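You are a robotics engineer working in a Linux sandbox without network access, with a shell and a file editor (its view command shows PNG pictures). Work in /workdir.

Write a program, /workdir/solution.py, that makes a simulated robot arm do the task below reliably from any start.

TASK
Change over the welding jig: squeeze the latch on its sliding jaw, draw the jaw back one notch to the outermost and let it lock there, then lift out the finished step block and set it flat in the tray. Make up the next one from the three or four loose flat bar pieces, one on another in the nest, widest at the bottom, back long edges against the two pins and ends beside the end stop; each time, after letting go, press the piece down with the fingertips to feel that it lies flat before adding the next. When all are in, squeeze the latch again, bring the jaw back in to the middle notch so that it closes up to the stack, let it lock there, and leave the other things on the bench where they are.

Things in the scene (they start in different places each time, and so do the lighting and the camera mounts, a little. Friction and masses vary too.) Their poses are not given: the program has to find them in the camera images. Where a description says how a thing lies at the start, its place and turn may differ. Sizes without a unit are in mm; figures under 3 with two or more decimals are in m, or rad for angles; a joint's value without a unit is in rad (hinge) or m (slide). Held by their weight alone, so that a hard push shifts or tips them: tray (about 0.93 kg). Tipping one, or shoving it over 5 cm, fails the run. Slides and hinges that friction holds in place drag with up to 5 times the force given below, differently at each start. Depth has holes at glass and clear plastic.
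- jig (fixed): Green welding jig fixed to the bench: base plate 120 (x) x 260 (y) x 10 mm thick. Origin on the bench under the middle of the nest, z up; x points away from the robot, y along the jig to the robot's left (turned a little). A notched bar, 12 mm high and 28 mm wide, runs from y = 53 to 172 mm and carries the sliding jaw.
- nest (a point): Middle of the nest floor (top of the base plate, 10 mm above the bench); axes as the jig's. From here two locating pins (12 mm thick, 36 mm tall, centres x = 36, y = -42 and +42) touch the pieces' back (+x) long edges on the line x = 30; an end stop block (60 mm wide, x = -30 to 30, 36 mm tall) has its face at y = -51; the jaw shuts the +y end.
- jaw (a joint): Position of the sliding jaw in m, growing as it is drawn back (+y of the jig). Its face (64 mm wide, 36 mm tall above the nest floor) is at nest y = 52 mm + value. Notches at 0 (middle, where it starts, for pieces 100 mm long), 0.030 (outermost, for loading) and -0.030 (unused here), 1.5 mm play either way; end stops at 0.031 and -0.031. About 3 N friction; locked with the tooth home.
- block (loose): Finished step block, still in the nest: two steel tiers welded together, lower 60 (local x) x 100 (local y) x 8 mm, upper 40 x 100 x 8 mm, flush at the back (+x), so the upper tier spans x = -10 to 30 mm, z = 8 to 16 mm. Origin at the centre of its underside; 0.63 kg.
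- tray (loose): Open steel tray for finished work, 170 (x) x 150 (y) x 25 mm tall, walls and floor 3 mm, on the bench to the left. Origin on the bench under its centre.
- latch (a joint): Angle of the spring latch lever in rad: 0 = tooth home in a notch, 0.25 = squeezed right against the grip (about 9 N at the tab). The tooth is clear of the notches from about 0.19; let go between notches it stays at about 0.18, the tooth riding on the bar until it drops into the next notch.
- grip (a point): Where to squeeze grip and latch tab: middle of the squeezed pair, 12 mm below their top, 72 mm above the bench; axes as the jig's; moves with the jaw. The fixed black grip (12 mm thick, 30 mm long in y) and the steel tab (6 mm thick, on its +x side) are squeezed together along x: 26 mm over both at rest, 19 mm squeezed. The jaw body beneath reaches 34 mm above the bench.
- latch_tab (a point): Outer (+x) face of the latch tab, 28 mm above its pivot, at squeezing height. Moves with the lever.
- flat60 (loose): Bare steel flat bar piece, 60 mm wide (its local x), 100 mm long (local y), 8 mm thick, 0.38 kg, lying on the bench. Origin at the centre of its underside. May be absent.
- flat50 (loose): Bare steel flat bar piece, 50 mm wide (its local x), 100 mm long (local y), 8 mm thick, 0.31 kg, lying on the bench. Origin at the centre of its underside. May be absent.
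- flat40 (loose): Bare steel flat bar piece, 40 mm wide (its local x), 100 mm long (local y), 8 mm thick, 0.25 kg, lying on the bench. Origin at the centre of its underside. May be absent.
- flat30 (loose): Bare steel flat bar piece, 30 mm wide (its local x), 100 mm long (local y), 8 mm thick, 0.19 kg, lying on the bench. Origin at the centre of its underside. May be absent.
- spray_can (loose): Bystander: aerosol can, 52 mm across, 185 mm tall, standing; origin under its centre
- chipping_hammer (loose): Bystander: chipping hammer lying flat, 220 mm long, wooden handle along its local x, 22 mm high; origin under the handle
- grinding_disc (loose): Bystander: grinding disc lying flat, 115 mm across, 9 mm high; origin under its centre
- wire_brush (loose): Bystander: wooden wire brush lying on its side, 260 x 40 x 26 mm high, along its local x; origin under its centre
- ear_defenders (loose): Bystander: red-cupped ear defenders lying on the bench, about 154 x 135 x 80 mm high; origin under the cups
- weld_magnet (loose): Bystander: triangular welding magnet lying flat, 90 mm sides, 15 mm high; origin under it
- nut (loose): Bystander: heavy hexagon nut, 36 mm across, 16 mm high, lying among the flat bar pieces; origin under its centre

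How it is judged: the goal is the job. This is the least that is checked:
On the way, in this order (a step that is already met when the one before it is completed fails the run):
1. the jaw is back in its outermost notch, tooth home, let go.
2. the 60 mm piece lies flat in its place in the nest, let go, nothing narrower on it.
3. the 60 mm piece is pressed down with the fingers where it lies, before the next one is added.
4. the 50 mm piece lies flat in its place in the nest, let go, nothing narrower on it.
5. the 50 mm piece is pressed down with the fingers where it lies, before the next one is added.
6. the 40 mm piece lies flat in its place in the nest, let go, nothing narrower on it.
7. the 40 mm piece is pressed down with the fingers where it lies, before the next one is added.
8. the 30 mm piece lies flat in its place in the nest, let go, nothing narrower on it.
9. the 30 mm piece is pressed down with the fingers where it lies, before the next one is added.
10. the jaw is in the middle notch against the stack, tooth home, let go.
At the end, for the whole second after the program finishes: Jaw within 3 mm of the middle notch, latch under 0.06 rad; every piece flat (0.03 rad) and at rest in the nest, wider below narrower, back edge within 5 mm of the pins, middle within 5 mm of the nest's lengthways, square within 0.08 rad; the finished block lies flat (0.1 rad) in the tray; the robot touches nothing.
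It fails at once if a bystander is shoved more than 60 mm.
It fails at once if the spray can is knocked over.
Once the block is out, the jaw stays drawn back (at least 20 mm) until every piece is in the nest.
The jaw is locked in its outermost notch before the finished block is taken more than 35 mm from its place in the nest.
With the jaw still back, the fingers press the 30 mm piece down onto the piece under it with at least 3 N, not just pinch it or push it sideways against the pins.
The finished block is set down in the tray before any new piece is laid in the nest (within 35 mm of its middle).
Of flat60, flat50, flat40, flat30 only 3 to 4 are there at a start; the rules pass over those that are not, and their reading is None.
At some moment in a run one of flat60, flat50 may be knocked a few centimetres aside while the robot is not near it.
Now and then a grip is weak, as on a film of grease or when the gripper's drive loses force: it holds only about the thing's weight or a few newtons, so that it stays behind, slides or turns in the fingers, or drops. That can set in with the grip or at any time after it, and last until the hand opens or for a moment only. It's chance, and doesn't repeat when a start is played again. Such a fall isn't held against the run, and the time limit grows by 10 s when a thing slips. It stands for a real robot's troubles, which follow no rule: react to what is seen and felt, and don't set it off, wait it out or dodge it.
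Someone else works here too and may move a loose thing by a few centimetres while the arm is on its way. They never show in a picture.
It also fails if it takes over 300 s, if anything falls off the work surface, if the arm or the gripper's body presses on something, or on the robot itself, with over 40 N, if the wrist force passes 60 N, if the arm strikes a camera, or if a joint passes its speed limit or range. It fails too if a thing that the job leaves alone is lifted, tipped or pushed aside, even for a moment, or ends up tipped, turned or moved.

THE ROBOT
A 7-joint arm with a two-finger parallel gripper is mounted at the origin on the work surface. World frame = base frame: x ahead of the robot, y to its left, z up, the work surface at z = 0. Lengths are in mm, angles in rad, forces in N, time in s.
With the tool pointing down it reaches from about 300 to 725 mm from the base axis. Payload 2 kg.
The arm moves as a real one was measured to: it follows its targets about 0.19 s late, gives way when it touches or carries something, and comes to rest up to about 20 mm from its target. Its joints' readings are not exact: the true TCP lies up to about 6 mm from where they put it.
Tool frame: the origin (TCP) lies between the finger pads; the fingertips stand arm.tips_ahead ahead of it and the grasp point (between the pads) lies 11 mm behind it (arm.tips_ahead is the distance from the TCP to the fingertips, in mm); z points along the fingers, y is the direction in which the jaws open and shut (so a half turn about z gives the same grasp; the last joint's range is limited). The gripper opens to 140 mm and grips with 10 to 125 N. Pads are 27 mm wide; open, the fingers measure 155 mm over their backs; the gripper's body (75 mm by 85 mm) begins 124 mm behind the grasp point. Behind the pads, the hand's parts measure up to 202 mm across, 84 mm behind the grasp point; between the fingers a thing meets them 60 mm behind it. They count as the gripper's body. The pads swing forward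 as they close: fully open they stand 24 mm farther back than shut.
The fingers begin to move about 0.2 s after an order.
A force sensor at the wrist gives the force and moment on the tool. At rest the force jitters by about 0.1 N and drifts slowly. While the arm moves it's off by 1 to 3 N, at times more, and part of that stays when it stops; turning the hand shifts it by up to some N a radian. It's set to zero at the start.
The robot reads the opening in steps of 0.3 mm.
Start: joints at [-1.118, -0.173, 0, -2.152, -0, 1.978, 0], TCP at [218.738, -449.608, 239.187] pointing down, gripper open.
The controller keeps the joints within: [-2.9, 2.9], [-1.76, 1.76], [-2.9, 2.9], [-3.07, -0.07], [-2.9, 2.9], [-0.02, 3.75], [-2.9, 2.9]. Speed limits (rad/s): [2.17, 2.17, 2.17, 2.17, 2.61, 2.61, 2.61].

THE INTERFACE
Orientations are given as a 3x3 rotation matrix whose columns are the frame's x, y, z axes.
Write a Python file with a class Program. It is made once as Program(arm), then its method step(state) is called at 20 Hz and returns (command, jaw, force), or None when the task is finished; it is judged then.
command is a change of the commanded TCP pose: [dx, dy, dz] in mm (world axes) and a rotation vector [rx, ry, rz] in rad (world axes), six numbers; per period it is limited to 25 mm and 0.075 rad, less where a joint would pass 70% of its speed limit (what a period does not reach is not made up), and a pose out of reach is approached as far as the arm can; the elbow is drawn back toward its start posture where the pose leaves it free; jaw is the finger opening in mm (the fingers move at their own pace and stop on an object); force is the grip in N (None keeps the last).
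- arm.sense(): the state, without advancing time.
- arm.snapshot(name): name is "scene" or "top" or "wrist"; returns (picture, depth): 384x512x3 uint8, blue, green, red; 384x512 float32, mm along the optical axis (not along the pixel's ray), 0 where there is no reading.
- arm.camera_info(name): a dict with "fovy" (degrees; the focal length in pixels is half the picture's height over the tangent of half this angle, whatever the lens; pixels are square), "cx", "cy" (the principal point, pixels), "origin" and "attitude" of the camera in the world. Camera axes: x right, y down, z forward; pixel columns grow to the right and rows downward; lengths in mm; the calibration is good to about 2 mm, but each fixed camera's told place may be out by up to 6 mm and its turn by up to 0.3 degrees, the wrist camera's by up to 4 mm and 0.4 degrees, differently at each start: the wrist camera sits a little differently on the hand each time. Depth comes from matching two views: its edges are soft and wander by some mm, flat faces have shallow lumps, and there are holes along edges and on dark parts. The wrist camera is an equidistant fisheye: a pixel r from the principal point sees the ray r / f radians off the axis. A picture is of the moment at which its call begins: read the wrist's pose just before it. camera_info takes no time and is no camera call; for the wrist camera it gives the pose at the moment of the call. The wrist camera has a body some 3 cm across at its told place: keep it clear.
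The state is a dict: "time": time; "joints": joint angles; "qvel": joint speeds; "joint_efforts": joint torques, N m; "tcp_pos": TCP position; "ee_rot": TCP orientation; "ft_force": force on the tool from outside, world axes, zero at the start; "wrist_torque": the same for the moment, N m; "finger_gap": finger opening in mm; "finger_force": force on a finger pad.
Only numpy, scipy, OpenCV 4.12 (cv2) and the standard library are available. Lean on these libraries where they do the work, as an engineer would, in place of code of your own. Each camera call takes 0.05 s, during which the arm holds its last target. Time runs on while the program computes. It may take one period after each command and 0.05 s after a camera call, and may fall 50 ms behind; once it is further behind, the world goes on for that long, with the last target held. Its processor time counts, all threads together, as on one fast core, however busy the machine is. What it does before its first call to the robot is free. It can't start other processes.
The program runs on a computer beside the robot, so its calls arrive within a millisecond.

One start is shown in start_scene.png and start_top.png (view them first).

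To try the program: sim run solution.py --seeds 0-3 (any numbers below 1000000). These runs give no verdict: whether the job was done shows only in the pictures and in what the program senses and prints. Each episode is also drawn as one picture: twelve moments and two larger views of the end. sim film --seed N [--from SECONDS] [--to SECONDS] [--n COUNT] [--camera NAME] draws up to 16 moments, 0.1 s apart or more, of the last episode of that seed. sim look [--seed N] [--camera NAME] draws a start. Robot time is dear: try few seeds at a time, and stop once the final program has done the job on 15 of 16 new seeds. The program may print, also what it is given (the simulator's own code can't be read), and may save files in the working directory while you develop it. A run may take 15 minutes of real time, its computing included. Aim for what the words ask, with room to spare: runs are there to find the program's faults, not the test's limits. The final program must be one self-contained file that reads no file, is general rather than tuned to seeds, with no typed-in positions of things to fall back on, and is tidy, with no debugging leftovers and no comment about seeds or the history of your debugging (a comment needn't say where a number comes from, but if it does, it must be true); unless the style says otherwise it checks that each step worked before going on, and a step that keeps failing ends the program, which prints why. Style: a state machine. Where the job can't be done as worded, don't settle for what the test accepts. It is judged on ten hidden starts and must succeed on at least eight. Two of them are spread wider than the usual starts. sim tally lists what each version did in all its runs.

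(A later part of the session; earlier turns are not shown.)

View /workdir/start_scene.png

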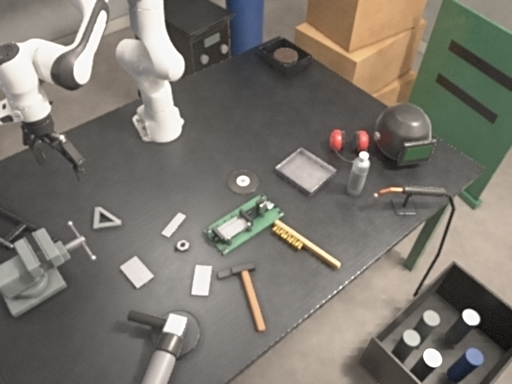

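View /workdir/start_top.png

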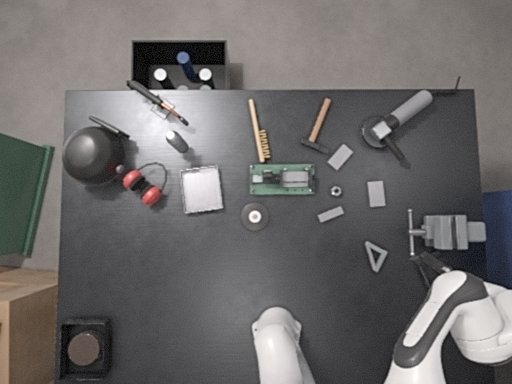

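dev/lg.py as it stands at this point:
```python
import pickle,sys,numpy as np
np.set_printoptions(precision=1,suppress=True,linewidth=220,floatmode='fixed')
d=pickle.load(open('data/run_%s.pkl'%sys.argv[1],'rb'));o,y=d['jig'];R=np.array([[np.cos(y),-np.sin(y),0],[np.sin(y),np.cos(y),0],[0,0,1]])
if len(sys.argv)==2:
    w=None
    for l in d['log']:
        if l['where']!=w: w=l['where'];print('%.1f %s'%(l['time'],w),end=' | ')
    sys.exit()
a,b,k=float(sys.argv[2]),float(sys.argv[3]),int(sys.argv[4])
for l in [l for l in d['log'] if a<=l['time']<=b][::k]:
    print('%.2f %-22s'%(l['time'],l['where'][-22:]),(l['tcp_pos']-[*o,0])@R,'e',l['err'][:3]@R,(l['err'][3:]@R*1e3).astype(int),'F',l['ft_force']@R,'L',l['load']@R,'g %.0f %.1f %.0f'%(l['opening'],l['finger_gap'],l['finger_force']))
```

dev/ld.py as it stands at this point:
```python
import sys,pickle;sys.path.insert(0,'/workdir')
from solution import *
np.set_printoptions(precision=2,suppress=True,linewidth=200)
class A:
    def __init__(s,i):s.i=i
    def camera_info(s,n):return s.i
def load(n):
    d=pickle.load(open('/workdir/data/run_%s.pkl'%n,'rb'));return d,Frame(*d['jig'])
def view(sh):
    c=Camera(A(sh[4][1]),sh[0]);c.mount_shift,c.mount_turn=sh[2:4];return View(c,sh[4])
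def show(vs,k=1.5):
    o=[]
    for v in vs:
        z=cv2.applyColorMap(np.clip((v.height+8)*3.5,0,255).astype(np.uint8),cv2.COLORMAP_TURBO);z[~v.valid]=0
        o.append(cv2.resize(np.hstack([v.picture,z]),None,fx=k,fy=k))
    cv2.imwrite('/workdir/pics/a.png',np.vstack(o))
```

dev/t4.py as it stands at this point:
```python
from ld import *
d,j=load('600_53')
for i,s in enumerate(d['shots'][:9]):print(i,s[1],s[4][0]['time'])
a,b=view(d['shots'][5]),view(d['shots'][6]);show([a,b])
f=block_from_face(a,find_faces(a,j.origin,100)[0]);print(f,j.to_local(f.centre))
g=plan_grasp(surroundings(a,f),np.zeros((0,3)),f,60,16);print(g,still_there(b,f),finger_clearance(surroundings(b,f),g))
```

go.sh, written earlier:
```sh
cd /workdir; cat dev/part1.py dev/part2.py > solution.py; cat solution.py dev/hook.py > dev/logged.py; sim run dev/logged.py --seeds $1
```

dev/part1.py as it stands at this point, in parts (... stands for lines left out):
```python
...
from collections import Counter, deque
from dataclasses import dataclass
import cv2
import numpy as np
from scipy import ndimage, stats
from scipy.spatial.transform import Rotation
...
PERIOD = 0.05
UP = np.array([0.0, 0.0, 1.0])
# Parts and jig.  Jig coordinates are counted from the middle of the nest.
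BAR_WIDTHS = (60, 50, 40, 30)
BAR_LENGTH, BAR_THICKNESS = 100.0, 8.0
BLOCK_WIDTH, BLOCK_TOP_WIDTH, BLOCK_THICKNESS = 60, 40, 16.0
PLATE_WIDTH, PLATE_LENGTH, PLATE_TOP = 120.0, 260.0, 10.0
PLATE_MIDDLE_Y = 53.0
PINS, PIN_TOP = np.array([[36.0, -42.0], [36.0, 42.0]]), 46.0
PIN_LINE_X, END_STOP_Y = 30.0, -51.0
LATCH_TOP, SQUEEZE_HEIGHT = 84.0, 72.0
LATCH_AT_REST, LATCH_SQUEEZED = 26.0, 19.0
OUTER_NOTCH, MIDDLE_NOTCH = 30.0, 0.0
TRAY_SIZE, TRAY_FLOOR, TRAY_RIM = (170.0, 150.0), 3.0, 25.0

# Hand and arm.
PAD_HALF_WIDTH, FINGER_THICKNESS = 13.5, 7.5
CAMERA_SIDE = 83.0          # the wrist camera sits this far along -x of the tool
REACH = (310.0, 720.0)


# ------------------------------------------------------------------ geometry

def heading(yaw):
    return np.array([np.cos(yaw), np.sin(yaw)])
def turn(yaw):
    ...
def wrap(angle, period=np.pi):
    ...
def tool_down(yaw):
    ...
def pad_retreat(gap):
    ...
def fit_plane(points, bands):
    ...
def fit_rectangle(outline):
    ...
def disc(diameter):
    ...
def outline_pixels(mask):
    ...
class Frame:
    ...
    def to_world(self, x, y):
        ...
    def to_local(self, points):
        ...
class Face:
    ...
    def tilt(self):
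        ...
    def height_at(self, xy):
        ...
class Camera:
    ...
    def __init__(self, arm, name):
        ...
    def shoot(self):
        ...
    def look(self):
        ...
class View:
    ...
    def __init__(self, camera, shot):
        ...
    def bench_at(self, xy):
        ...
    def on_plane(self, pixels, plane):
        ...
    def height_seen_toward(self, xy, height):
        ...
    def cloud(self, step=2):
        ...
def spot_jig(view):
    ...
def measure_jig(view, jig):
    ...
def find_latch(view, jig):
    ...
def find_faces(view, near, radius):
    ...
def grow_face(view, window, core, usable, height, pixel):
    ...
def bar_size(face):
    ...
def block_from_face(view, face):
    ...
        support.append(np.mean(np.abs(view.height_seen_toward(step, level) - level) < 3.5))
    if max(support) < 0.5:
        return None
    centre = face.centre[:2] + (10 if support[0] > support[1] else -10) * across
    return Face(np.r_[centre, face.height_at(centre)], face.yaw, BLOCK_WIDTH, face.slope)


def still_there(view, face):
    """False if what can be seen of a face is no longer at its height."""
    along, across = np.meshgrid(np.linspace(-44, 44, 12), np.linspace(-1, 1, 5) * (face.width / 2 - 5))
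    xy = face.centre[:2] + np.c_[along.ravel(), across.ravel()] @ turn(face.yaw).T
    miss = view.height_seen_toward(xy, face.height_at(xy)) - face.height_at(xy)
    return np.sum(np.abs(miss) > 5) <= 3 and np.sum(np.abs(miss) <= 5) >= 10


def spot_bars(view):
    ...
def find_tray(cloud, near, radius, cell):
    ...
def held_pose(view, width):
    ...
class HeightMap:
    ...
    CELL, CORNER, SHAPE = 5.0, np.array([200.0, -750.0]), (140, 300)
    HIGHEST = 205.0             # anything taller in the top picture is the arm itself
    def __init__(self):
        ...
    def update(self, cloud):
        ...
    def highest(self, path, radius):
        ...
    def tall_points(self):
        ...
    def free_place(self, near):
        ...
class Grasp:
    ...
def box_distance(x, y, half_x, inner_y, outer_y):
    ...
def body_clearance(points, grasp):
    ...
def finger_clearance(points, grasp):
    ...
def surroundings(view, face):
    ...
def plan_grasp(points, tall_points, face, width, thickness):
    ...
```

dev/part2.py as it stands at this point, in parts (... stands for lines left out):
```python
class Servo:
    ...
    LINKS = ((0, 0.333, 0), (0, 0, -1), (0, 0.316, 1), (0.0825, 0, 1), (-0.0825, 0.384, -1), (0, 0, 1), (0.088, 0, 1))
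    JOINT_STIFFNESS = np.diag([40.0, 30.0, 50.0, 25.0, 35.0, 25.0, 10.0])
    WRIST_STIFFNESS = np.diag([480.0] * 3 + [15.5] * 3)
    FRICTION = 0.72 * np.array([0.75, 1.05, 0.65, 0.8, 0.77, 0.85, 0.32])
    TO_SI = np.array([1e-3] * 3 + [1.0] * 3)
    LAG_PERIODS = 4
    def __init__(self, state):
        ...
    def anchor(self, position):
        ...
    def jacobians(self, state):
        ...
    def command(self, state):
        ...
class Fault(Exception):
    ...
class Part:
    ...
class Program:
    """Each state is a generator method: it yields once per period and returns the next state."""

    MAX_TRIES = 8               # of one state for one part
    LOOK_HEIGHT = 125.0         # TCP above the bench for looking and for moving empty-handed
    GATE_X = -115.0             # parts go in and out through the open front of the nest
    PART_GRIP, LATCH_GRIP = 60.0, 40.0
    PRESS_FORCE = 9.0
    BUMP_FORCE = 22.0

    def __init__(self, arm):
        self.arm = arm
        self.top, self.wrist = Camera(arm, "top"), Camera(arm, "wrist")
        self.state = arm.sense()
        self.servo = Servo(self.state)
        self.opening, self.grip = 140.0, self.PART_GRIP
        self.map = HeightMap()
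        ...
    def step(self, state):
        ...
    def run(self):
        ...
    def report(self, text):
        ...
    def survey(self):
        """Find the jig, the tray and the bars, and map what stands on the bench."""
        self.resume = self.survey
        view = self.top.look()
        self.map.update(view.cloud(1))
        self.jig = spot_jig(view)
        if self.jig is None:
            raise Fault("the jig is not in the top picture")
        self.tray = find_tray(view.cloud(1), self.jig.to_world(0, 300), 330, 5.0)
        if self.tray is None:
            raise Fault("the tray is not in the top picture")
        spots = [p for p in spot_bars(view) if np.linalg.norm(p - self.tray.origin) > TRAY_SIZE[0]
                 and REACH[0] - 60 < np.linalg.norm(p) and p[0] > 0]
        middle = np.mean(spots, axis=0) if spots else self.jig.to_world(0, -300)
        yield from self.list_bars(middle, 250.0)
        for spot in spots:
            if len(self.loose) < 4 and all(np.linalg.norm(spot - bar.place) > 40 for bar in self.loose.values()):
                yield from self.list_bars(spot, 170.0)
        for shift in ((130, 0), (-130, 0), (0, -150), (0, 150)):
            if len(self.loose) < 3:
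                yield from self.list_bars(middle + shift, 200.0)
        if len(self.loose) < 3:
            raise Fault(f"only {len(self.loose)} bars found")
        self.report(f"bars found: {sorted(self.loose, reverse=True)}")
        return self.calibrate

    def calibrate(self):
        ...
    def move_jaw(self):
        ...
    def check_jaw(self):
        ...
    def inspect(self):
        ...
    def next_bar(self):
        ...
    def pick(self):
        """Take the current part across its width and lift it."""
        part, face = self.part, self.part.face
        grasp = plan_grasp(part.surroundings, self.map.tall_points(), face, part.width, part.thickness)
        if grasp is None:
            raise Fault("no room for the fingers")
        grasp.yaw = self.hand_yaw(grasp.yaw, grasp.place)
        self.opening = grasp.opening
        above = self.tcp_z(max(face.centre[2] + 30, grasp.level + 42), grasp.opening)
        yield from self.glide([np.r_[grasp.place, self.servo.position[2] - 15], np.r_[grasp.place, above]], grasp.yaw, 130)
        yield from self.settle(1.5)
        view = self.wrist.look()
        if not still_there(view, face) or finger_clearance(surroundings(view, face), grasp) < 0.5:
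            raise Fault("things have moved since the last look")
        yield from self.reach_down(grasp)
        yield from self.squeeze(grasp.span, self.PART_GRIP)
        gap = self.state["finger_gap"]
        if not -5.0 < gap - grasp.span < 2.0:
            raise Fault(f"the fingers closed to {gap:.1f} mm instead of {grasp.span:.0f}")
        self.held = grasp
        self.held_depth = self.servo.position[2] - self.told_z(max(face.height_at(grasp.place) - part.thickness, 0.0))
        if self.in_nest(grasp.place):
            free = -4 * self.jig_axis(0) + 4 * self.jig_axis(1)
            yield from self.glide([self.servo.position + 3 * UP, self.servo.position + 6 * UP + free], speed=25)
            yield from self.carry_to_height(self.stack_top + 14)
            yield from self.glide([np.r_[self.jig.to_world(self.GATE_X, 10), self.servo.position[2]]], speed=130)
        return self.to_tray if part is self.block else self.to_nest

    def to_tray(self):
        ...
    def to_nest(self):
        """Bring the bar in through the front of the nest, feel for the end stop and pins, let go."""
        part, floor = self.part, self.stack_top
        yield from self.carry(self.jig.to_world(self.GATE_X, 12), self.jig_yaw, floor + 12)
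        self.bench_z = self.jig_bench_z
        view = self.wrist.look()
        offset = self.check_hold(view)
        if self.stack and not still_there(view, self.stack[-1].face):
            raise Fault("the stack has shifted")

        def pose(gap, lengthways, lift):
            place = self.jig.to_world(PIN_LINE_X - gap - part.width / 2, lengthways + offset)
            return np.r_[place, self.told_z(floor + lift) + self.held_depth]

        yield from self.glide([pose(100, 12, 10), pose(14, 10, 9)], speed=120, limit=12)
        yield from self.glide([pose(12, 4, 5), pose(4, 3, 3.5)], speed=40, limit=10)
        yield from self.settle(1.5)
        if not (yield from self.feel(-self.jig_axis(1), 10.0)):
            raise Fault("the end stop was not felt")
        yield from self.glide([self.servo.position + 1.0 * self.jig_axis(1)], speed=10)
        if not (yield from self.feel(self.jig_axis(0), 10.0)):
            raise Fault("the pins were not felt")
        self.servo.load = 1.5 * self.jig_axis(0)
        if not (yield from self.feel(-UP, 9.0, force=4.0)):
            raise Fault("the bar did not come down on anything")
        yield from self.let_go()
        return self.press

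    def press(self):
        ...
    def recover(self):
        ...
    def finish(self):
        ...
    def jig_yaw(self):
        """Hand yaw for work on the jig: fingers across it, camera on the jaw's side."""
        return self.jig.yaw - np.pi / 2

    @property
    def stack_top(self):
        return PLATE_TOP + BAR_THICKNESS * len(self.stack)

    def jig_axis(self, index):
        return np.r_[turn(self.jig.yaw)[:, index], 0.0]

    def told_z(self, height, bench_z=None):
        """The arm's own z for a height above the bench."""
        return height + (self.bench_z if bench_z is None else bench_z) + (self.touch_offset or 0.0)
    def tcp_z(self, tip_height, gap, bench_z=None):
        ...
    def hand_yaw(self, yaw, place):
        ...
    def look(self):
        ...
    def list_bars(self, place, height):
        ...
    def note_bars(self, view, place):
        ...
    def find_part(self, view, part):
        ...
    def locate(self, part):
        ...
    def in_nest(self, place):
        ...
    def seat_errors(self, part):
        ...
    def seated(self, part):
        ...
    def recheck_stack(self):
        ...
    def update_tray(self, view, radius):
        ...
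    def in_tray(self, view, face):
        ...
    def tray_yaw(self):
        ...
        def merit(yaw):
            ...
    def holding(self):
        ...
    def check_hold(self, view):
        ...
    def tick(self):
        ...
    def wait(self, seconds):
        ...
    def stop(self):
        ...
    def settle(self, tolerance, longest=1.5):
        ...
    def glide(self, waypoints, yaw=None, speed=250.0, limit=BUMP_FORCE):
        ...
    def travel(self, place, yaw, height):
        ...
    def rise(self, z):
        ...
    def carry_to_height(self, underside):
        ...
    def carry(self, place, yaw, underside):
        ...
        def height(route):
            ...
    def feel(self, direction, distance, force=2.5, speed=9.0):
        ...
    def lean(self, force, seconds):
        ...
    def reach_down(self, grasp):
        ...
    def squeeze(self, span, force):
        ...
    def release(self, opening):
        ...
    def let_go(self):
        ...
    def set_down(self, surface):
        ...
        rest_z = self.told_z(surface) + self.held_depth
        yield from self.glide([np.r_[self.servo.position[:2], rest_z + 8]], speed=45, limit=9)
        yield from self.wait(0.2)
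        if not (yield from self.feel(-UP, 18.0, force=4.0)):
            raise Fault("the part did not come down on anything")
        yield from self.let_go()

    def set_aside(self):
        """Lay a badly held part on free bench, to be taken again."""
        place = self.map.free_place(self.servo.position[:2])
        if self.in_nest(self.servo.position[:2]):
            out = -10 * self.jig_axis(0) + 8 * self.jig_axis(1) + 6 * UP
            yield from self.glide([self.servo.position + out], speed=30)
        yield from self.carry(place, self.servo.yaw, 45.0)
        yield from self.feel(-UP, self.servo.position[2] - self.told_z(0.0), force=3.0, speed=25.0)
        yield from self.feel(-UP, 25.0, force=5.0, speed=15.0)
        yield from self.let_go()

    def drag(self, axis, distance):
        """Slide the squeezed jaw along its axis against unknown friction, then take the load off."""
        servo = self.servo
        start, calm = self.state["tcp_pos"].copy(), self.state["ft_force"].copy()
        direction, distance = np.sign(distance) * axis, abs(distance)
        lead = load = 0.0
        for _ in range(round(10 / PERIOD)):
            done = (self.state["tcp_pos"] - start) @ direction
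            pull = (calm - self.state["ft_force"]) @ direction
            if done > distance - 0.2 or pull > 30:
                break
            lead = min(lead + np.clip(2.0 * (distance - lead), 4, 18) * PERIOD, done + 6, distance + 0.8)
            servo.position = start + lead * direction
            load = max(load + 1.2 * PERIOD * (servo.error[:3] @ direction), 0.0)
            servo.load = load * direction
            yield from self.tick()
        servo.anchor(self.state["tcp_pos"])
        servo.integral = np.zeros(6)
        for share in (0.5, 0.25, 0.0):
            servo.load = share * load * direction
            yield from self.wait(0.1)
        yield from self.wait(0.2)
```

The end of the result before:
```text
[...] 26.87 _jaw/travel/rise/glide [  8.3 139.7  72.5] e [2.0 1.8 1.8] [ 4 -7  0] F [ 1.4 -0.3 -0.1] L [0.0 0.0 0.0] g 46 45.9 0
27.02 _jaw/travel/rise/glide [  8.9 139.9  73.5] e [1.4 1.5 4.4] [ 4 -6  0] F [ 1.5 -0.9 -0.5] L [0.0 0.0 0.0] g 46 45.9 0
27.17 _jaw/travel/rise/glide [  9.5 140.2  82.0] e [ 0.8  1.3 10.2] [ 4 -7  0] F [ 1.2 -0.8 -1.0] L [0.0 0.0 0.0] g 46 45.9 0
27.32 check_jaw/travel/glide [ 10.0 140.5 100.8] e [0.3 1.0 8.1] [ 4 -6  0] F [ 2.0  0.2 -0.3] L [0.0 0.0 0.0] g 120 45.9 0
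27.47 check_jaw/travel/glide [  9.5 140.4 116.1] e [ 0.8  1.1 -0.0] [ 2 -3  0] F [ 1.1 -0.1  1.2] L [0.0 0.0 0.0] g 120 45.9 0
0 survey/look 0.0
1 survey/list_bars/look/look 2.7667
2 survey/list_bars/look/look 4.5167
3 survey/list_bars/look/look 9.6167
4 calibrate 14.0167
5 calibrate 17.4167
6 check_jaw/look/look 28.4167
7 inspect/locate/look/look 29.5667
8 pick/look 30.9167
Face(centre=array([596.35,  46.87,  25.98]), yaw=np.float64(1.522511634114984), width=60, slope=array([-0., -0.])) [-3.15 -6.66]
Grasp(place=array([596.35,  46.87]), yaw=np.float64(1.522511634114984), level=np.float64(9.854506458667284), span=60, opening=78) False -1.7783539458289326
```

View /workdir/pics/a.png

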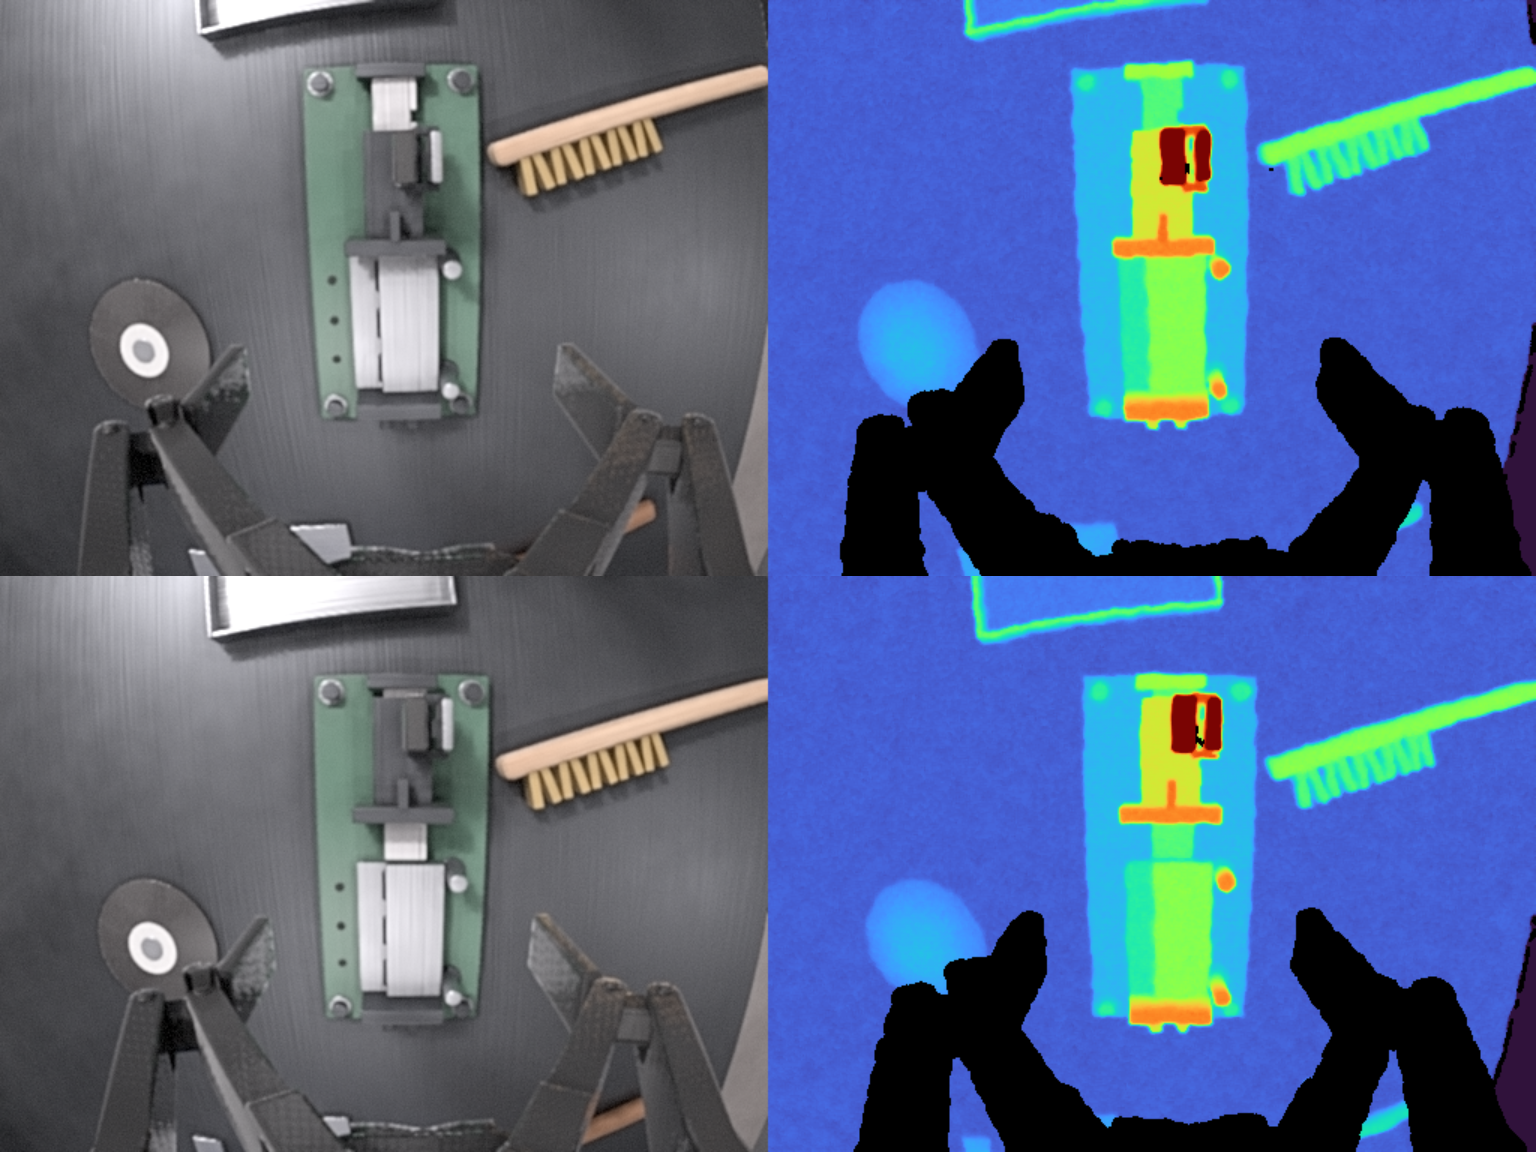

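```bash
cd /workdir; cat > dev/ed.py <<'E'
class Ed:
    def __init__(s,f): s.f=f; s.s=open(f).read()
    def __call__(s,a,b):
        assert s.s.count(a)==1,(s.s.count(a),a)
        s.s=s.s.replace(a,b); open(s.f,'w').write(s.s)
    def between(s,a,b,t):
        i=s.s.index(a); j=s.s.index(b,i); s.s=s.s[:i]+t+s.s[j:]; open(s.f,'w').write(s.s)
P=Ed('/workdir/dev/part1.py'); R=Ed('/workdir/dev/part2.py')
E
cat > /tmp/e.py <<'E'
import sys;sys.path.insert(0,'/workdir/dev')
from ed import *
P("PIN_LINE_X, END_STOP_Y = 30.0, -51.0","PIN_LINE_X = 30.0\nNOTCHED_BAR_TOP = 22.0")
P("CAMERA_SIDE = 83.0          # the wrist camera sits this far along -x of the tool\n","")
P('''    return np.sum(np.abs(miss) > 5) <= 3 and np.sum(np.abs(miss) <= 5) >= 10''','''    if stepped:
        miss = np.minimum(np.abs(miss), np.abs(miss + BAR_THICKNESS))
    return np.sum(np.abs(miss) > 5) <= 3 and np.sum(np.abs(miss) <= 5) >= 10''')
P("def still_there(view, face):","def still_there(view, face, stepped=False):")
R("if not still_there(view, face) or","if not still_there(view, face, part is self.block) or")
R("and REACH[0] - 60 < np.linalg.norm(p) and p[0] > 0]","and np.linalg.norm(p) > REACH[0] - 40 and p[0] > HeightMap.CORNER[0]]")
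R.between("            free = -4 *","        return self.to_tray if","""            yield from self.leave_nest()
""")
R("    def set_aside(self):",'''    def leave_nest(self):
        """Lift the held part off the pins and over the notched bar, then out through the front."""
        yield from self.glide([self.servo.position + 2 * UP, self.servo.position + 5 * UP - 3 * self.jig_axis(0)], speed=20)
        yield from self.carry_to_height(self.entry_height)
        yield from self.wait(0.15)
        x, y = self.jig.to_local(self.servo.position)
        yield from self.glide([np.r_[self.jig.to_world(*corner), self.servo.position[2]]
                               for corner in ((x - 10, y + 2), (x - 40, y + 10), (self.GATE_X, y + 10))], speed=110)

    def set_aside(self):''')
R.between("            out = -10 *","        yield from self.carry(place, self.servo.yaw","""            yield from self.leave_nest()
""")
R("    def jig_axis(self",'''    @property
    def entry_height(self):
        """Underside of a part on its way into or out of the nest."""
        return max(self.stack_top + 11, NOTCHED_BAR_TOP + 10)

    def jig_axis(self''')
R("self.jig_yaw, floor + 12)","self.jig_yaw, self.entry_height)")
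R.between("        def pose(gap","        yield from self.settle(1.5)\n        if not (yield from self.feel(-self.jig","""        def pose(gap, lengthways, underside):
            place = self.jig.to_world(PIN_LINE_X - gap - part.width / 2, lengthways + offset)
            return np.r_[place, self.told_z(underside) + self.held_depth]

        hover = max(floor, NOTCHED_BAR_TOP) + 4
        yield from self.glide([pose(100, 12, self.entry_height), pose(16, 10, self.entry_height)], speed=120, limit=12)
        yield from self.glide([pose(12, 4, hover + 2), pose(4, 3, hover)], speed=40, limit=10)
""")
R("self.feel(-UP, 9.0, force=4.0)","self.feel(-UP, hover - floor + 5, force=4.0)")
R("""            done = (self.state["tcp_pos"] - start) @ direction
            pull = (calm - self.state["ft_force"]) @ direction
            if done > distance - 0.2 or pull > 30:
                break
""","""            done = (self.state["tcp_pos"] - start) @ direction
            pull = (calm - self.state["ft_force"]) @ direction
            goal = distance + self.FINGER_GIVE * max(pull, 0.0)
            if done > goal - 0.2 or pull > 30:
                break
""")
R("np.clip(2.0 * (distance - lead), 4, 18) * PERIOD, done + 6, distance + 0.8)","np.clip(2.0 * (goal - lead), 4, 18) * PERIOD, done + 6, goal + 0.8)")
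R("    BUMP_FORCE = 22.0\n","    BUMP_FORCE = 22.0\n    FINGER_GIVE = 0.07          # mm per N of sideways pull on the latch grip\n")
E
python3 /tmp/e.py; bash dev/go.sh 0
```

```text
seed 0: ran (181.1 s, 0.2 s of it while the program computed)
  peaks (forces smoothed over 0.04 s; joint_speed as a share of its limit): {'wrist_N': 12.57, 'joint_speed': 0.57}; upsets: ['flat60 knocked at 62.0 s']
  printed:
    [  2.1 s] bars found: [60, 50, 30]
    [ 19.1 s] jaw at 30.8 mm, latch home
    [ 36.2 s] the block lies flat in the tray
    [ 59.8 s] flat60 pressed with 8.9 N, -0.9 mm from its flat height
    [ 60.9 s] flat60 is in: -0.1 mm from the pins, -2.5 mm along, 0.006 rad askew
    [ 73.7 s] flat50, to_nest: the stack has shifted
    [ 93.3 s] flat60, to_nest: the part is not held across its width
    [122.9 s] flat60 pressed with 9.1 N, -0.6 mm from its flat height
    [124.0 s] flat60 is in: -0.1 mm from the pins, -0.9 mm along, 0.004 rad askew
    [144.6 s] flat50 pressed with 9.0 N, -0.5 mm from its flat height
    [145.6 s] flat50 is in: 0.3 mm from the pins, -2.9 mm along, -0.001 rad askew
    [167.2 s] flat30 pressed with 8.9 N, -0.6 mm from its flat height
    [168.2 s] flat30 is in: 0.5 mm from the pins, -2.4 mm along, 0.011 rad askew
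    [179.3 s] jaw at 0.2 mm, latch home
    [179.7 s] done
    /workdir/data/run_600_53.pkl [-2.3  0.8 -0. ] [ 0.0065 -0.0019  0.    ]
seed 0 drawn, picture: /workdir/pics/film_11_0.png
1 run
```

View /workdir/pics/film_11_0.png

```bash
cd /workdir; python3 dev/lg.py 600_53 | cut -c1-9000; cat > dev/t4.py <<'E'
from ld import *
d,j=load('600_53')
S=[s for s in d['shots'] if 60<s[4][0]['time']<95]
for i,s in enumerate(S):print(i,s[1],s[4][0]['time'])
ims=[s[4][2] for s in S][:9];ims+=[ims[0]*0]*(9-len(ims))
cv2.imwrite('pics/a.png',np.vstack([np.hstack(ims[i:i+3]) for i in (0,3,6)]))
E
python3 dev/t4.py
```

View /workdir/pics/a.png

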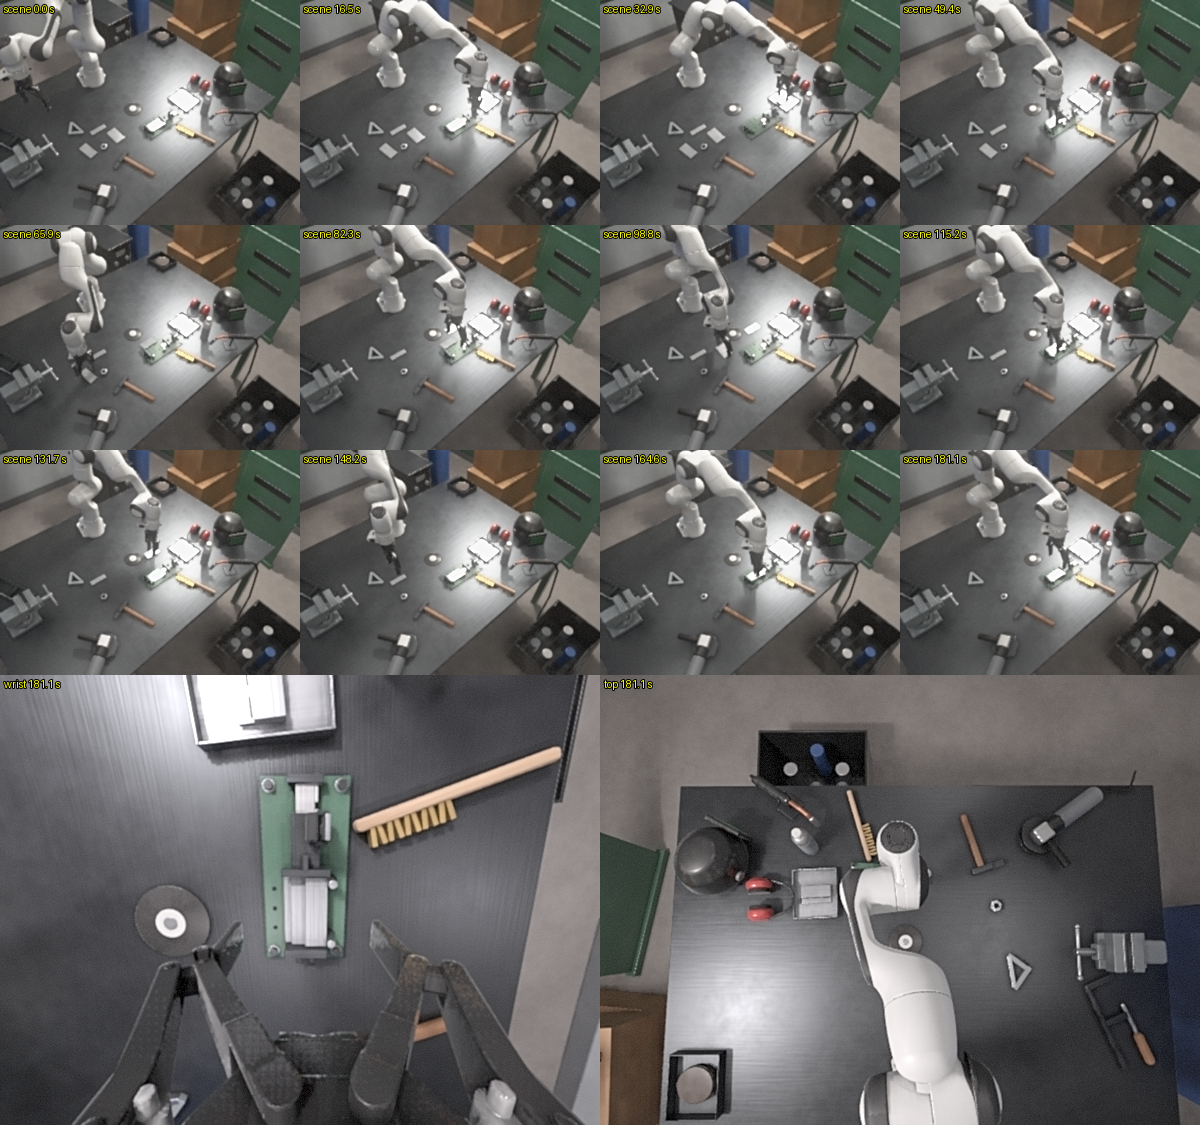

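```text
0.0 survey/list_bars/travel/glide | 1.9 survey/list_bars/travel/settle/wait | 2.1 calibrate/travel/glide | 4.3 calibrate/travel/settle/wait | 4.5 calibrate/travel/settle | 4.7 calibrate/travel/glide | 7.8 calibrate/travel/settle/wait | 8.1 move_jaw/travel/glide | 9.0 move_jaw/travel/settle/wait | 9.2 move_jaw/glide | 10.0 move_jaw/settle/wait | 10.2 move_jaw/settle | 11.3 move_jaw/squeeze | 12.1 move_jaw/squeeze/wait | 12.7 move_jaw/drag | 16.4 move_jaw/drag/wait | 16.9 move_jaw/release/wait | 17.4 check_jaw/travel/rise/glide | 18.0 check_jaw/travel/glide | 18.9 check_jaw/travel/settle/wait | 19.1 inspect/locate/travel/glide | 19.9 inspect/locate/travel/settle/wait | 20.1 inspect/locate/travel/settle | 20.2 pick/glide | 21.1 pick/settle/wait | 21.2 pick/settle | 21.6 pick/reach_down/glide | 22.6 pick/reach_down/wait | 22.8 pick/reach_down/feel | 24.1 pick/reach_down/glide | 24.4 pick/reach_down/settle/wait | 24.6 pick/reach_down/settle | 25.1 pick/squeeze | 25.6 pick/squeeze/wait | 26.2 pick/leave_nest/glide | 26.6 pick/leave_nest/carry_to_height/glide | 27.0 pick/leave_nest/wait | 27.1 pick/leave_nest/glide | 28.4 to_tray/carry/carry_to_height/glide | 28.7 to_tray/carry/wait | 28.9 to_tray/carry/glide | 30.9 to_tray/carry/settle/wait | 31.1 to_tray/carry/settle | 32.0 to_tray/glide | 32.2 to_tray/set_down/glide | 33.1 to_tray/set_down/wait | 33.3 to_tray/set_down/feel | 34.4 to_tray/set_down/let_go/wait | 34.5 to_tray/set_down/let_go/release/wait | 35.0 inspect/locate/travel/glide | 36.0 inspect/locate/travel/settle/wait | 36.2 next_bar | 36.4 inspect/locate/travel/glide | 39.0 inspect/locate/travel/settle/wait | 39.1 pick/glide | 40.0 pick/settle/wait | 40.2 pick/settle | 40.7 pick/reach_down/glide | 41.6 pick/reach_down/wait | 41.9 pick/reach_down/feel | 42.8 pick/reach_down/glide | 43.1 pick/reach_down/settle/wait | 43.4 pick/reach_down/settle | 43.6 pick/squeeze | 44.1 pick/squeeze/wait | 44.8 to_nest/carry/carry_to_height/glide | 45.3 to_nest/carry/wait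 | 45.5 to_nest/carry/glide | 47.4 to_nest/carry/settle/wait | 47.5 to_nest/carry/settle | 48.2 to_nest/glide | 49.9 to_nest/settle/wait | 50.0 to_nest/settle | 51.0 to_nest/feel | 52.1 to_nest/glide | 52.4 to_nest/feel | 55.9 to_nest/let_go/wait | 56.0 to_nest/let_go/release/wait | 56.5 press/glide | 56.9 press/wait | 57.4 press/feel | 58.2 press/lean | 59.4 press/glide | 59.8 inspect/locate/travel/glide | 60.6 inspect/locate/travel/settle/wait | 60.9 next_bar | 61.0 inspect/locate/travel/glide | 63.2 inspect/locate/travel/settle/wait | 63.4 inspect/locate/travel/settle | 63.5 pick/glide | 64.4 pick/settle/wait | 64.6 pick/settle | 65.0 pick/reach_down/glide | 66.0 pick/reach_down/wait | 66.2 pick/reach_down/feel | 67.0 pick/reach_down/glide | 67.4 pick/reach_down/settle/wait | 67.6 pick/reach_down/settle | 68.2 pick/squeeze | 68.8 pick/squeeze/wait | 69.4 to_nest/carry/carry_to_height/glide | 70.0 to_nest/carry/wait | 70.1 to_nest/carry/glide | 72.7 to_nest/carry/settle/wait | 72.8 to_nest/carry/settle | 73.7 recover/set_aside/carry/carry_to_height/glide | 74.0 recover/set_aside/carry/wait | 74.2 recover/set_aside/carry/glide | 75.1 recover/set_aside/carry/settle/wait | 75.3 recover/set_aside/carry/settle | 75.9 recover/set_aside/feel | 78.3 recover/set_aside/let_go/wait | 78.5 recover/set_aside/let_go/release/wait | 79.0 recover/glide | 80.4 recover/recheck_stack/travel/glide | 81.7 recover/recheck_stack/travel/settle/wait | 81.9 recover/recheck_stack/travel/settle | 82.0 inspect/locate/travel/glide | 82.2 inspect/locate/travel/settle/wait | 82.5 inspect/locate/travel/glide | 83.3 inspect/locate/travel/settle/wait | 83.5 pick/glide | 85.4 pick/settle/wait | 85.6 pick/settle | 86.5 pick/reach_down/glide | 88.2 pick/reach_down/settle/wait | 88.3 pick/reach_down/settle | 89.2 pick/squeeze | 89.7 pick/squeeze/wait | 90.3 to_nest/carry/carry_to_height/glide | 90.8 to_nest/carry/wait | 91.0 to_nest/carry/glide | 92.8 to_nest/carry/settle/wait | 93.0 to_nest/carry/settle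 | 93.3 recover/set_aside/carry/carry_to_height/glide | 93.7 recover/set_aside/carry/wait | 93.8 recover/set_aside/carry/glide | 95.0 recover/set_aside/carry/settle/wait | 95.2 recover/set_aside/carry/settle | 95.8 recover/set_aside/feel | 98.0 recover/set_aside/let_go/wait | 98.2 recover/set_aside/let_go/release/wait | 98.7 recover/glide | 100.2 inspect/locate/travel/glide | 100.3 inspect/locate/travel/settle/wait | 100.5 inspect/locate/travel/glide | 102.3 inspect/locate/travel/settle/wait | 102.5 pick/glide | 103.5 pick/settle/wait | 103.7 pick/settle | 104.0 pick/reach_down/glide | 105.0 pick/reach_down/wait | 105.2 pick/reach_down/feel | 106.2 pick/reach_down/glide | 106.5 pick/reach_down/settle/wait | 106.8 pick/reach_down/settle | 107.0 pick/squeeze | 107.5 pick/squeeze/wait | 108.2 to_nest/carry/carry_to_height/glide | 108.7 to_nest/carry/wait | 108.8 to_nest/carry/glide | 110.7 to_nest/carry/settle/wait | 110.8 to_nest/carry/settle | 111.5 to_nest/glide | 113.2 to_nest/settle/wait | 113.4 to_nest/settle | 114.5 to_nest/feel | 115.6 to_nest/glide | 115.8 to_nest/feel | 119.0 to_nest/let_go/wait | 119.1 to_nest/let_go/release/wait | 119.6 press/glide | 120.0 press/wait | 120.5 press/feel | 121.3 press/lean | 122.5 press/glide | 122.9 inspect/locate/travel/glide | 123.8 inspect/locate/travel/settle/wait | 124.0 next_bar | 124.0 inspect/locate/travel/glide | 125.3 inspect/locate/travel/settle/wait | 125.5 pick/glide | 126.5 pick/settle/wait | 126.7 pick/settle | 127.0 pick/reach_down/glide | 128.0 pick/reach_down/wait | 128.2 pick/reach_down/feel | 129.1 pick/reach_down/glide | 129.5 pick/reach_down/settle/wait | 129.7 pick/reach_down/settle | 130.1 pick/squeeze | 130.6 pick/squeeze/wait | 131.2 to_nest/carry/carry_to_height/glide | 131.8 to_nest/carry/wait | 131.9 to_nest/carry/glide | 132.9 to_nest/carry/settle/wait | 133.1 to_nest/carry/settle | 133.7 to_nest/glide | 135.4 to_nest/settle/wait | 135.6 to_nest/settle | 136.7 to_nest/feel | 137.8 to_nest/glide |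 138.0 to_nest/feel | 140.7 to_nest/let_go/wait | 140.8 to_nest/let_go/release/wait | 141.3 press/glide | 141.7 press/wait | 142.2 press/feel | 142.9 press/lean | 144.2 press/glide | 144.6 inspect/locate/travel/glide | 145.4 inspect/locate/travel/settle/wait | 145.6 next_bar | 145.7 inspect/locate/travel/glide | 147.7 inspect/locate/travel/settle/wait | 147.8 pick/glide | 148.8 pick/settle/wait | 148.9 pick/settle | 149.3 pick/reach_down/glide | 150.3 pick/reach_down/wait | 150.5 pick/reach_down/feel | 151.4 pick/reach_down/glide | 151.7 pick/reach_down/settle/wait | 151.9 pick/reach_down/settle | 152.3 pick/squeeze | 152.8 pick/squeeze/wait | 153.4 to_nest/carry/carry_to_height/glide | 154.1 to_nest/carry/wait | 154.2 to_nest/carry/glide | 156.2 to_nest/carry/settle/wait | 156.4 to_nest/carry/settle | 156.9 to_nest/glide | 158.8 to_nest/settle/wait | 158.9 to_nest/settle | 160.0 to_nest/feel | 161.1 to_nest/glide | 161.3 to_nest/feel | 163.3 to_nest/let_go/wait | 163.4 to_nest/let_go/release/wait | 163.9 press/glide | 164.3 press/wait | 164.8 press/feel | 165.6 press/lean | 166.8 press/glide | 167.2 inspect/locate/travel/glide | 167.9 inspect/locate/travel/settle/wait | 168.2 next_bar | 168.2 move_jaw/travel/glide | 169.3 move_jaw/travel/settle/wait | 169.6 move_jaw/glide | 170.3 move_jaw/settle/wait | 170.6 move_jaw/settle | 171.7 move_jaw/squeeze | 172.4 move_jaw/squeeze/wait | 173.1 move_jaw/drag | 176.7 move_jaw/drag/wait | 177.2 move_jaw/release/wait | 177.7 check_jaw/travel/rise/glide | 178.2 check_jaw/travel/glide | 179.1 check_jaw/travel/settle/wait | 179.3 finish/wait | 179.7  | 
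0 inspect/locate/look/look 60.85
1 inspect/locate/look/look 63.5
2 pick/look 65.0
3 to_nest/look 73.65
4 recover/recheck_stack/look/look 82.05
5 inspect/locate/look/look 82.45
6 inspect/locate/look/look 83.55
7 pick/look 86.55
8 to_nest/look 93.35
```

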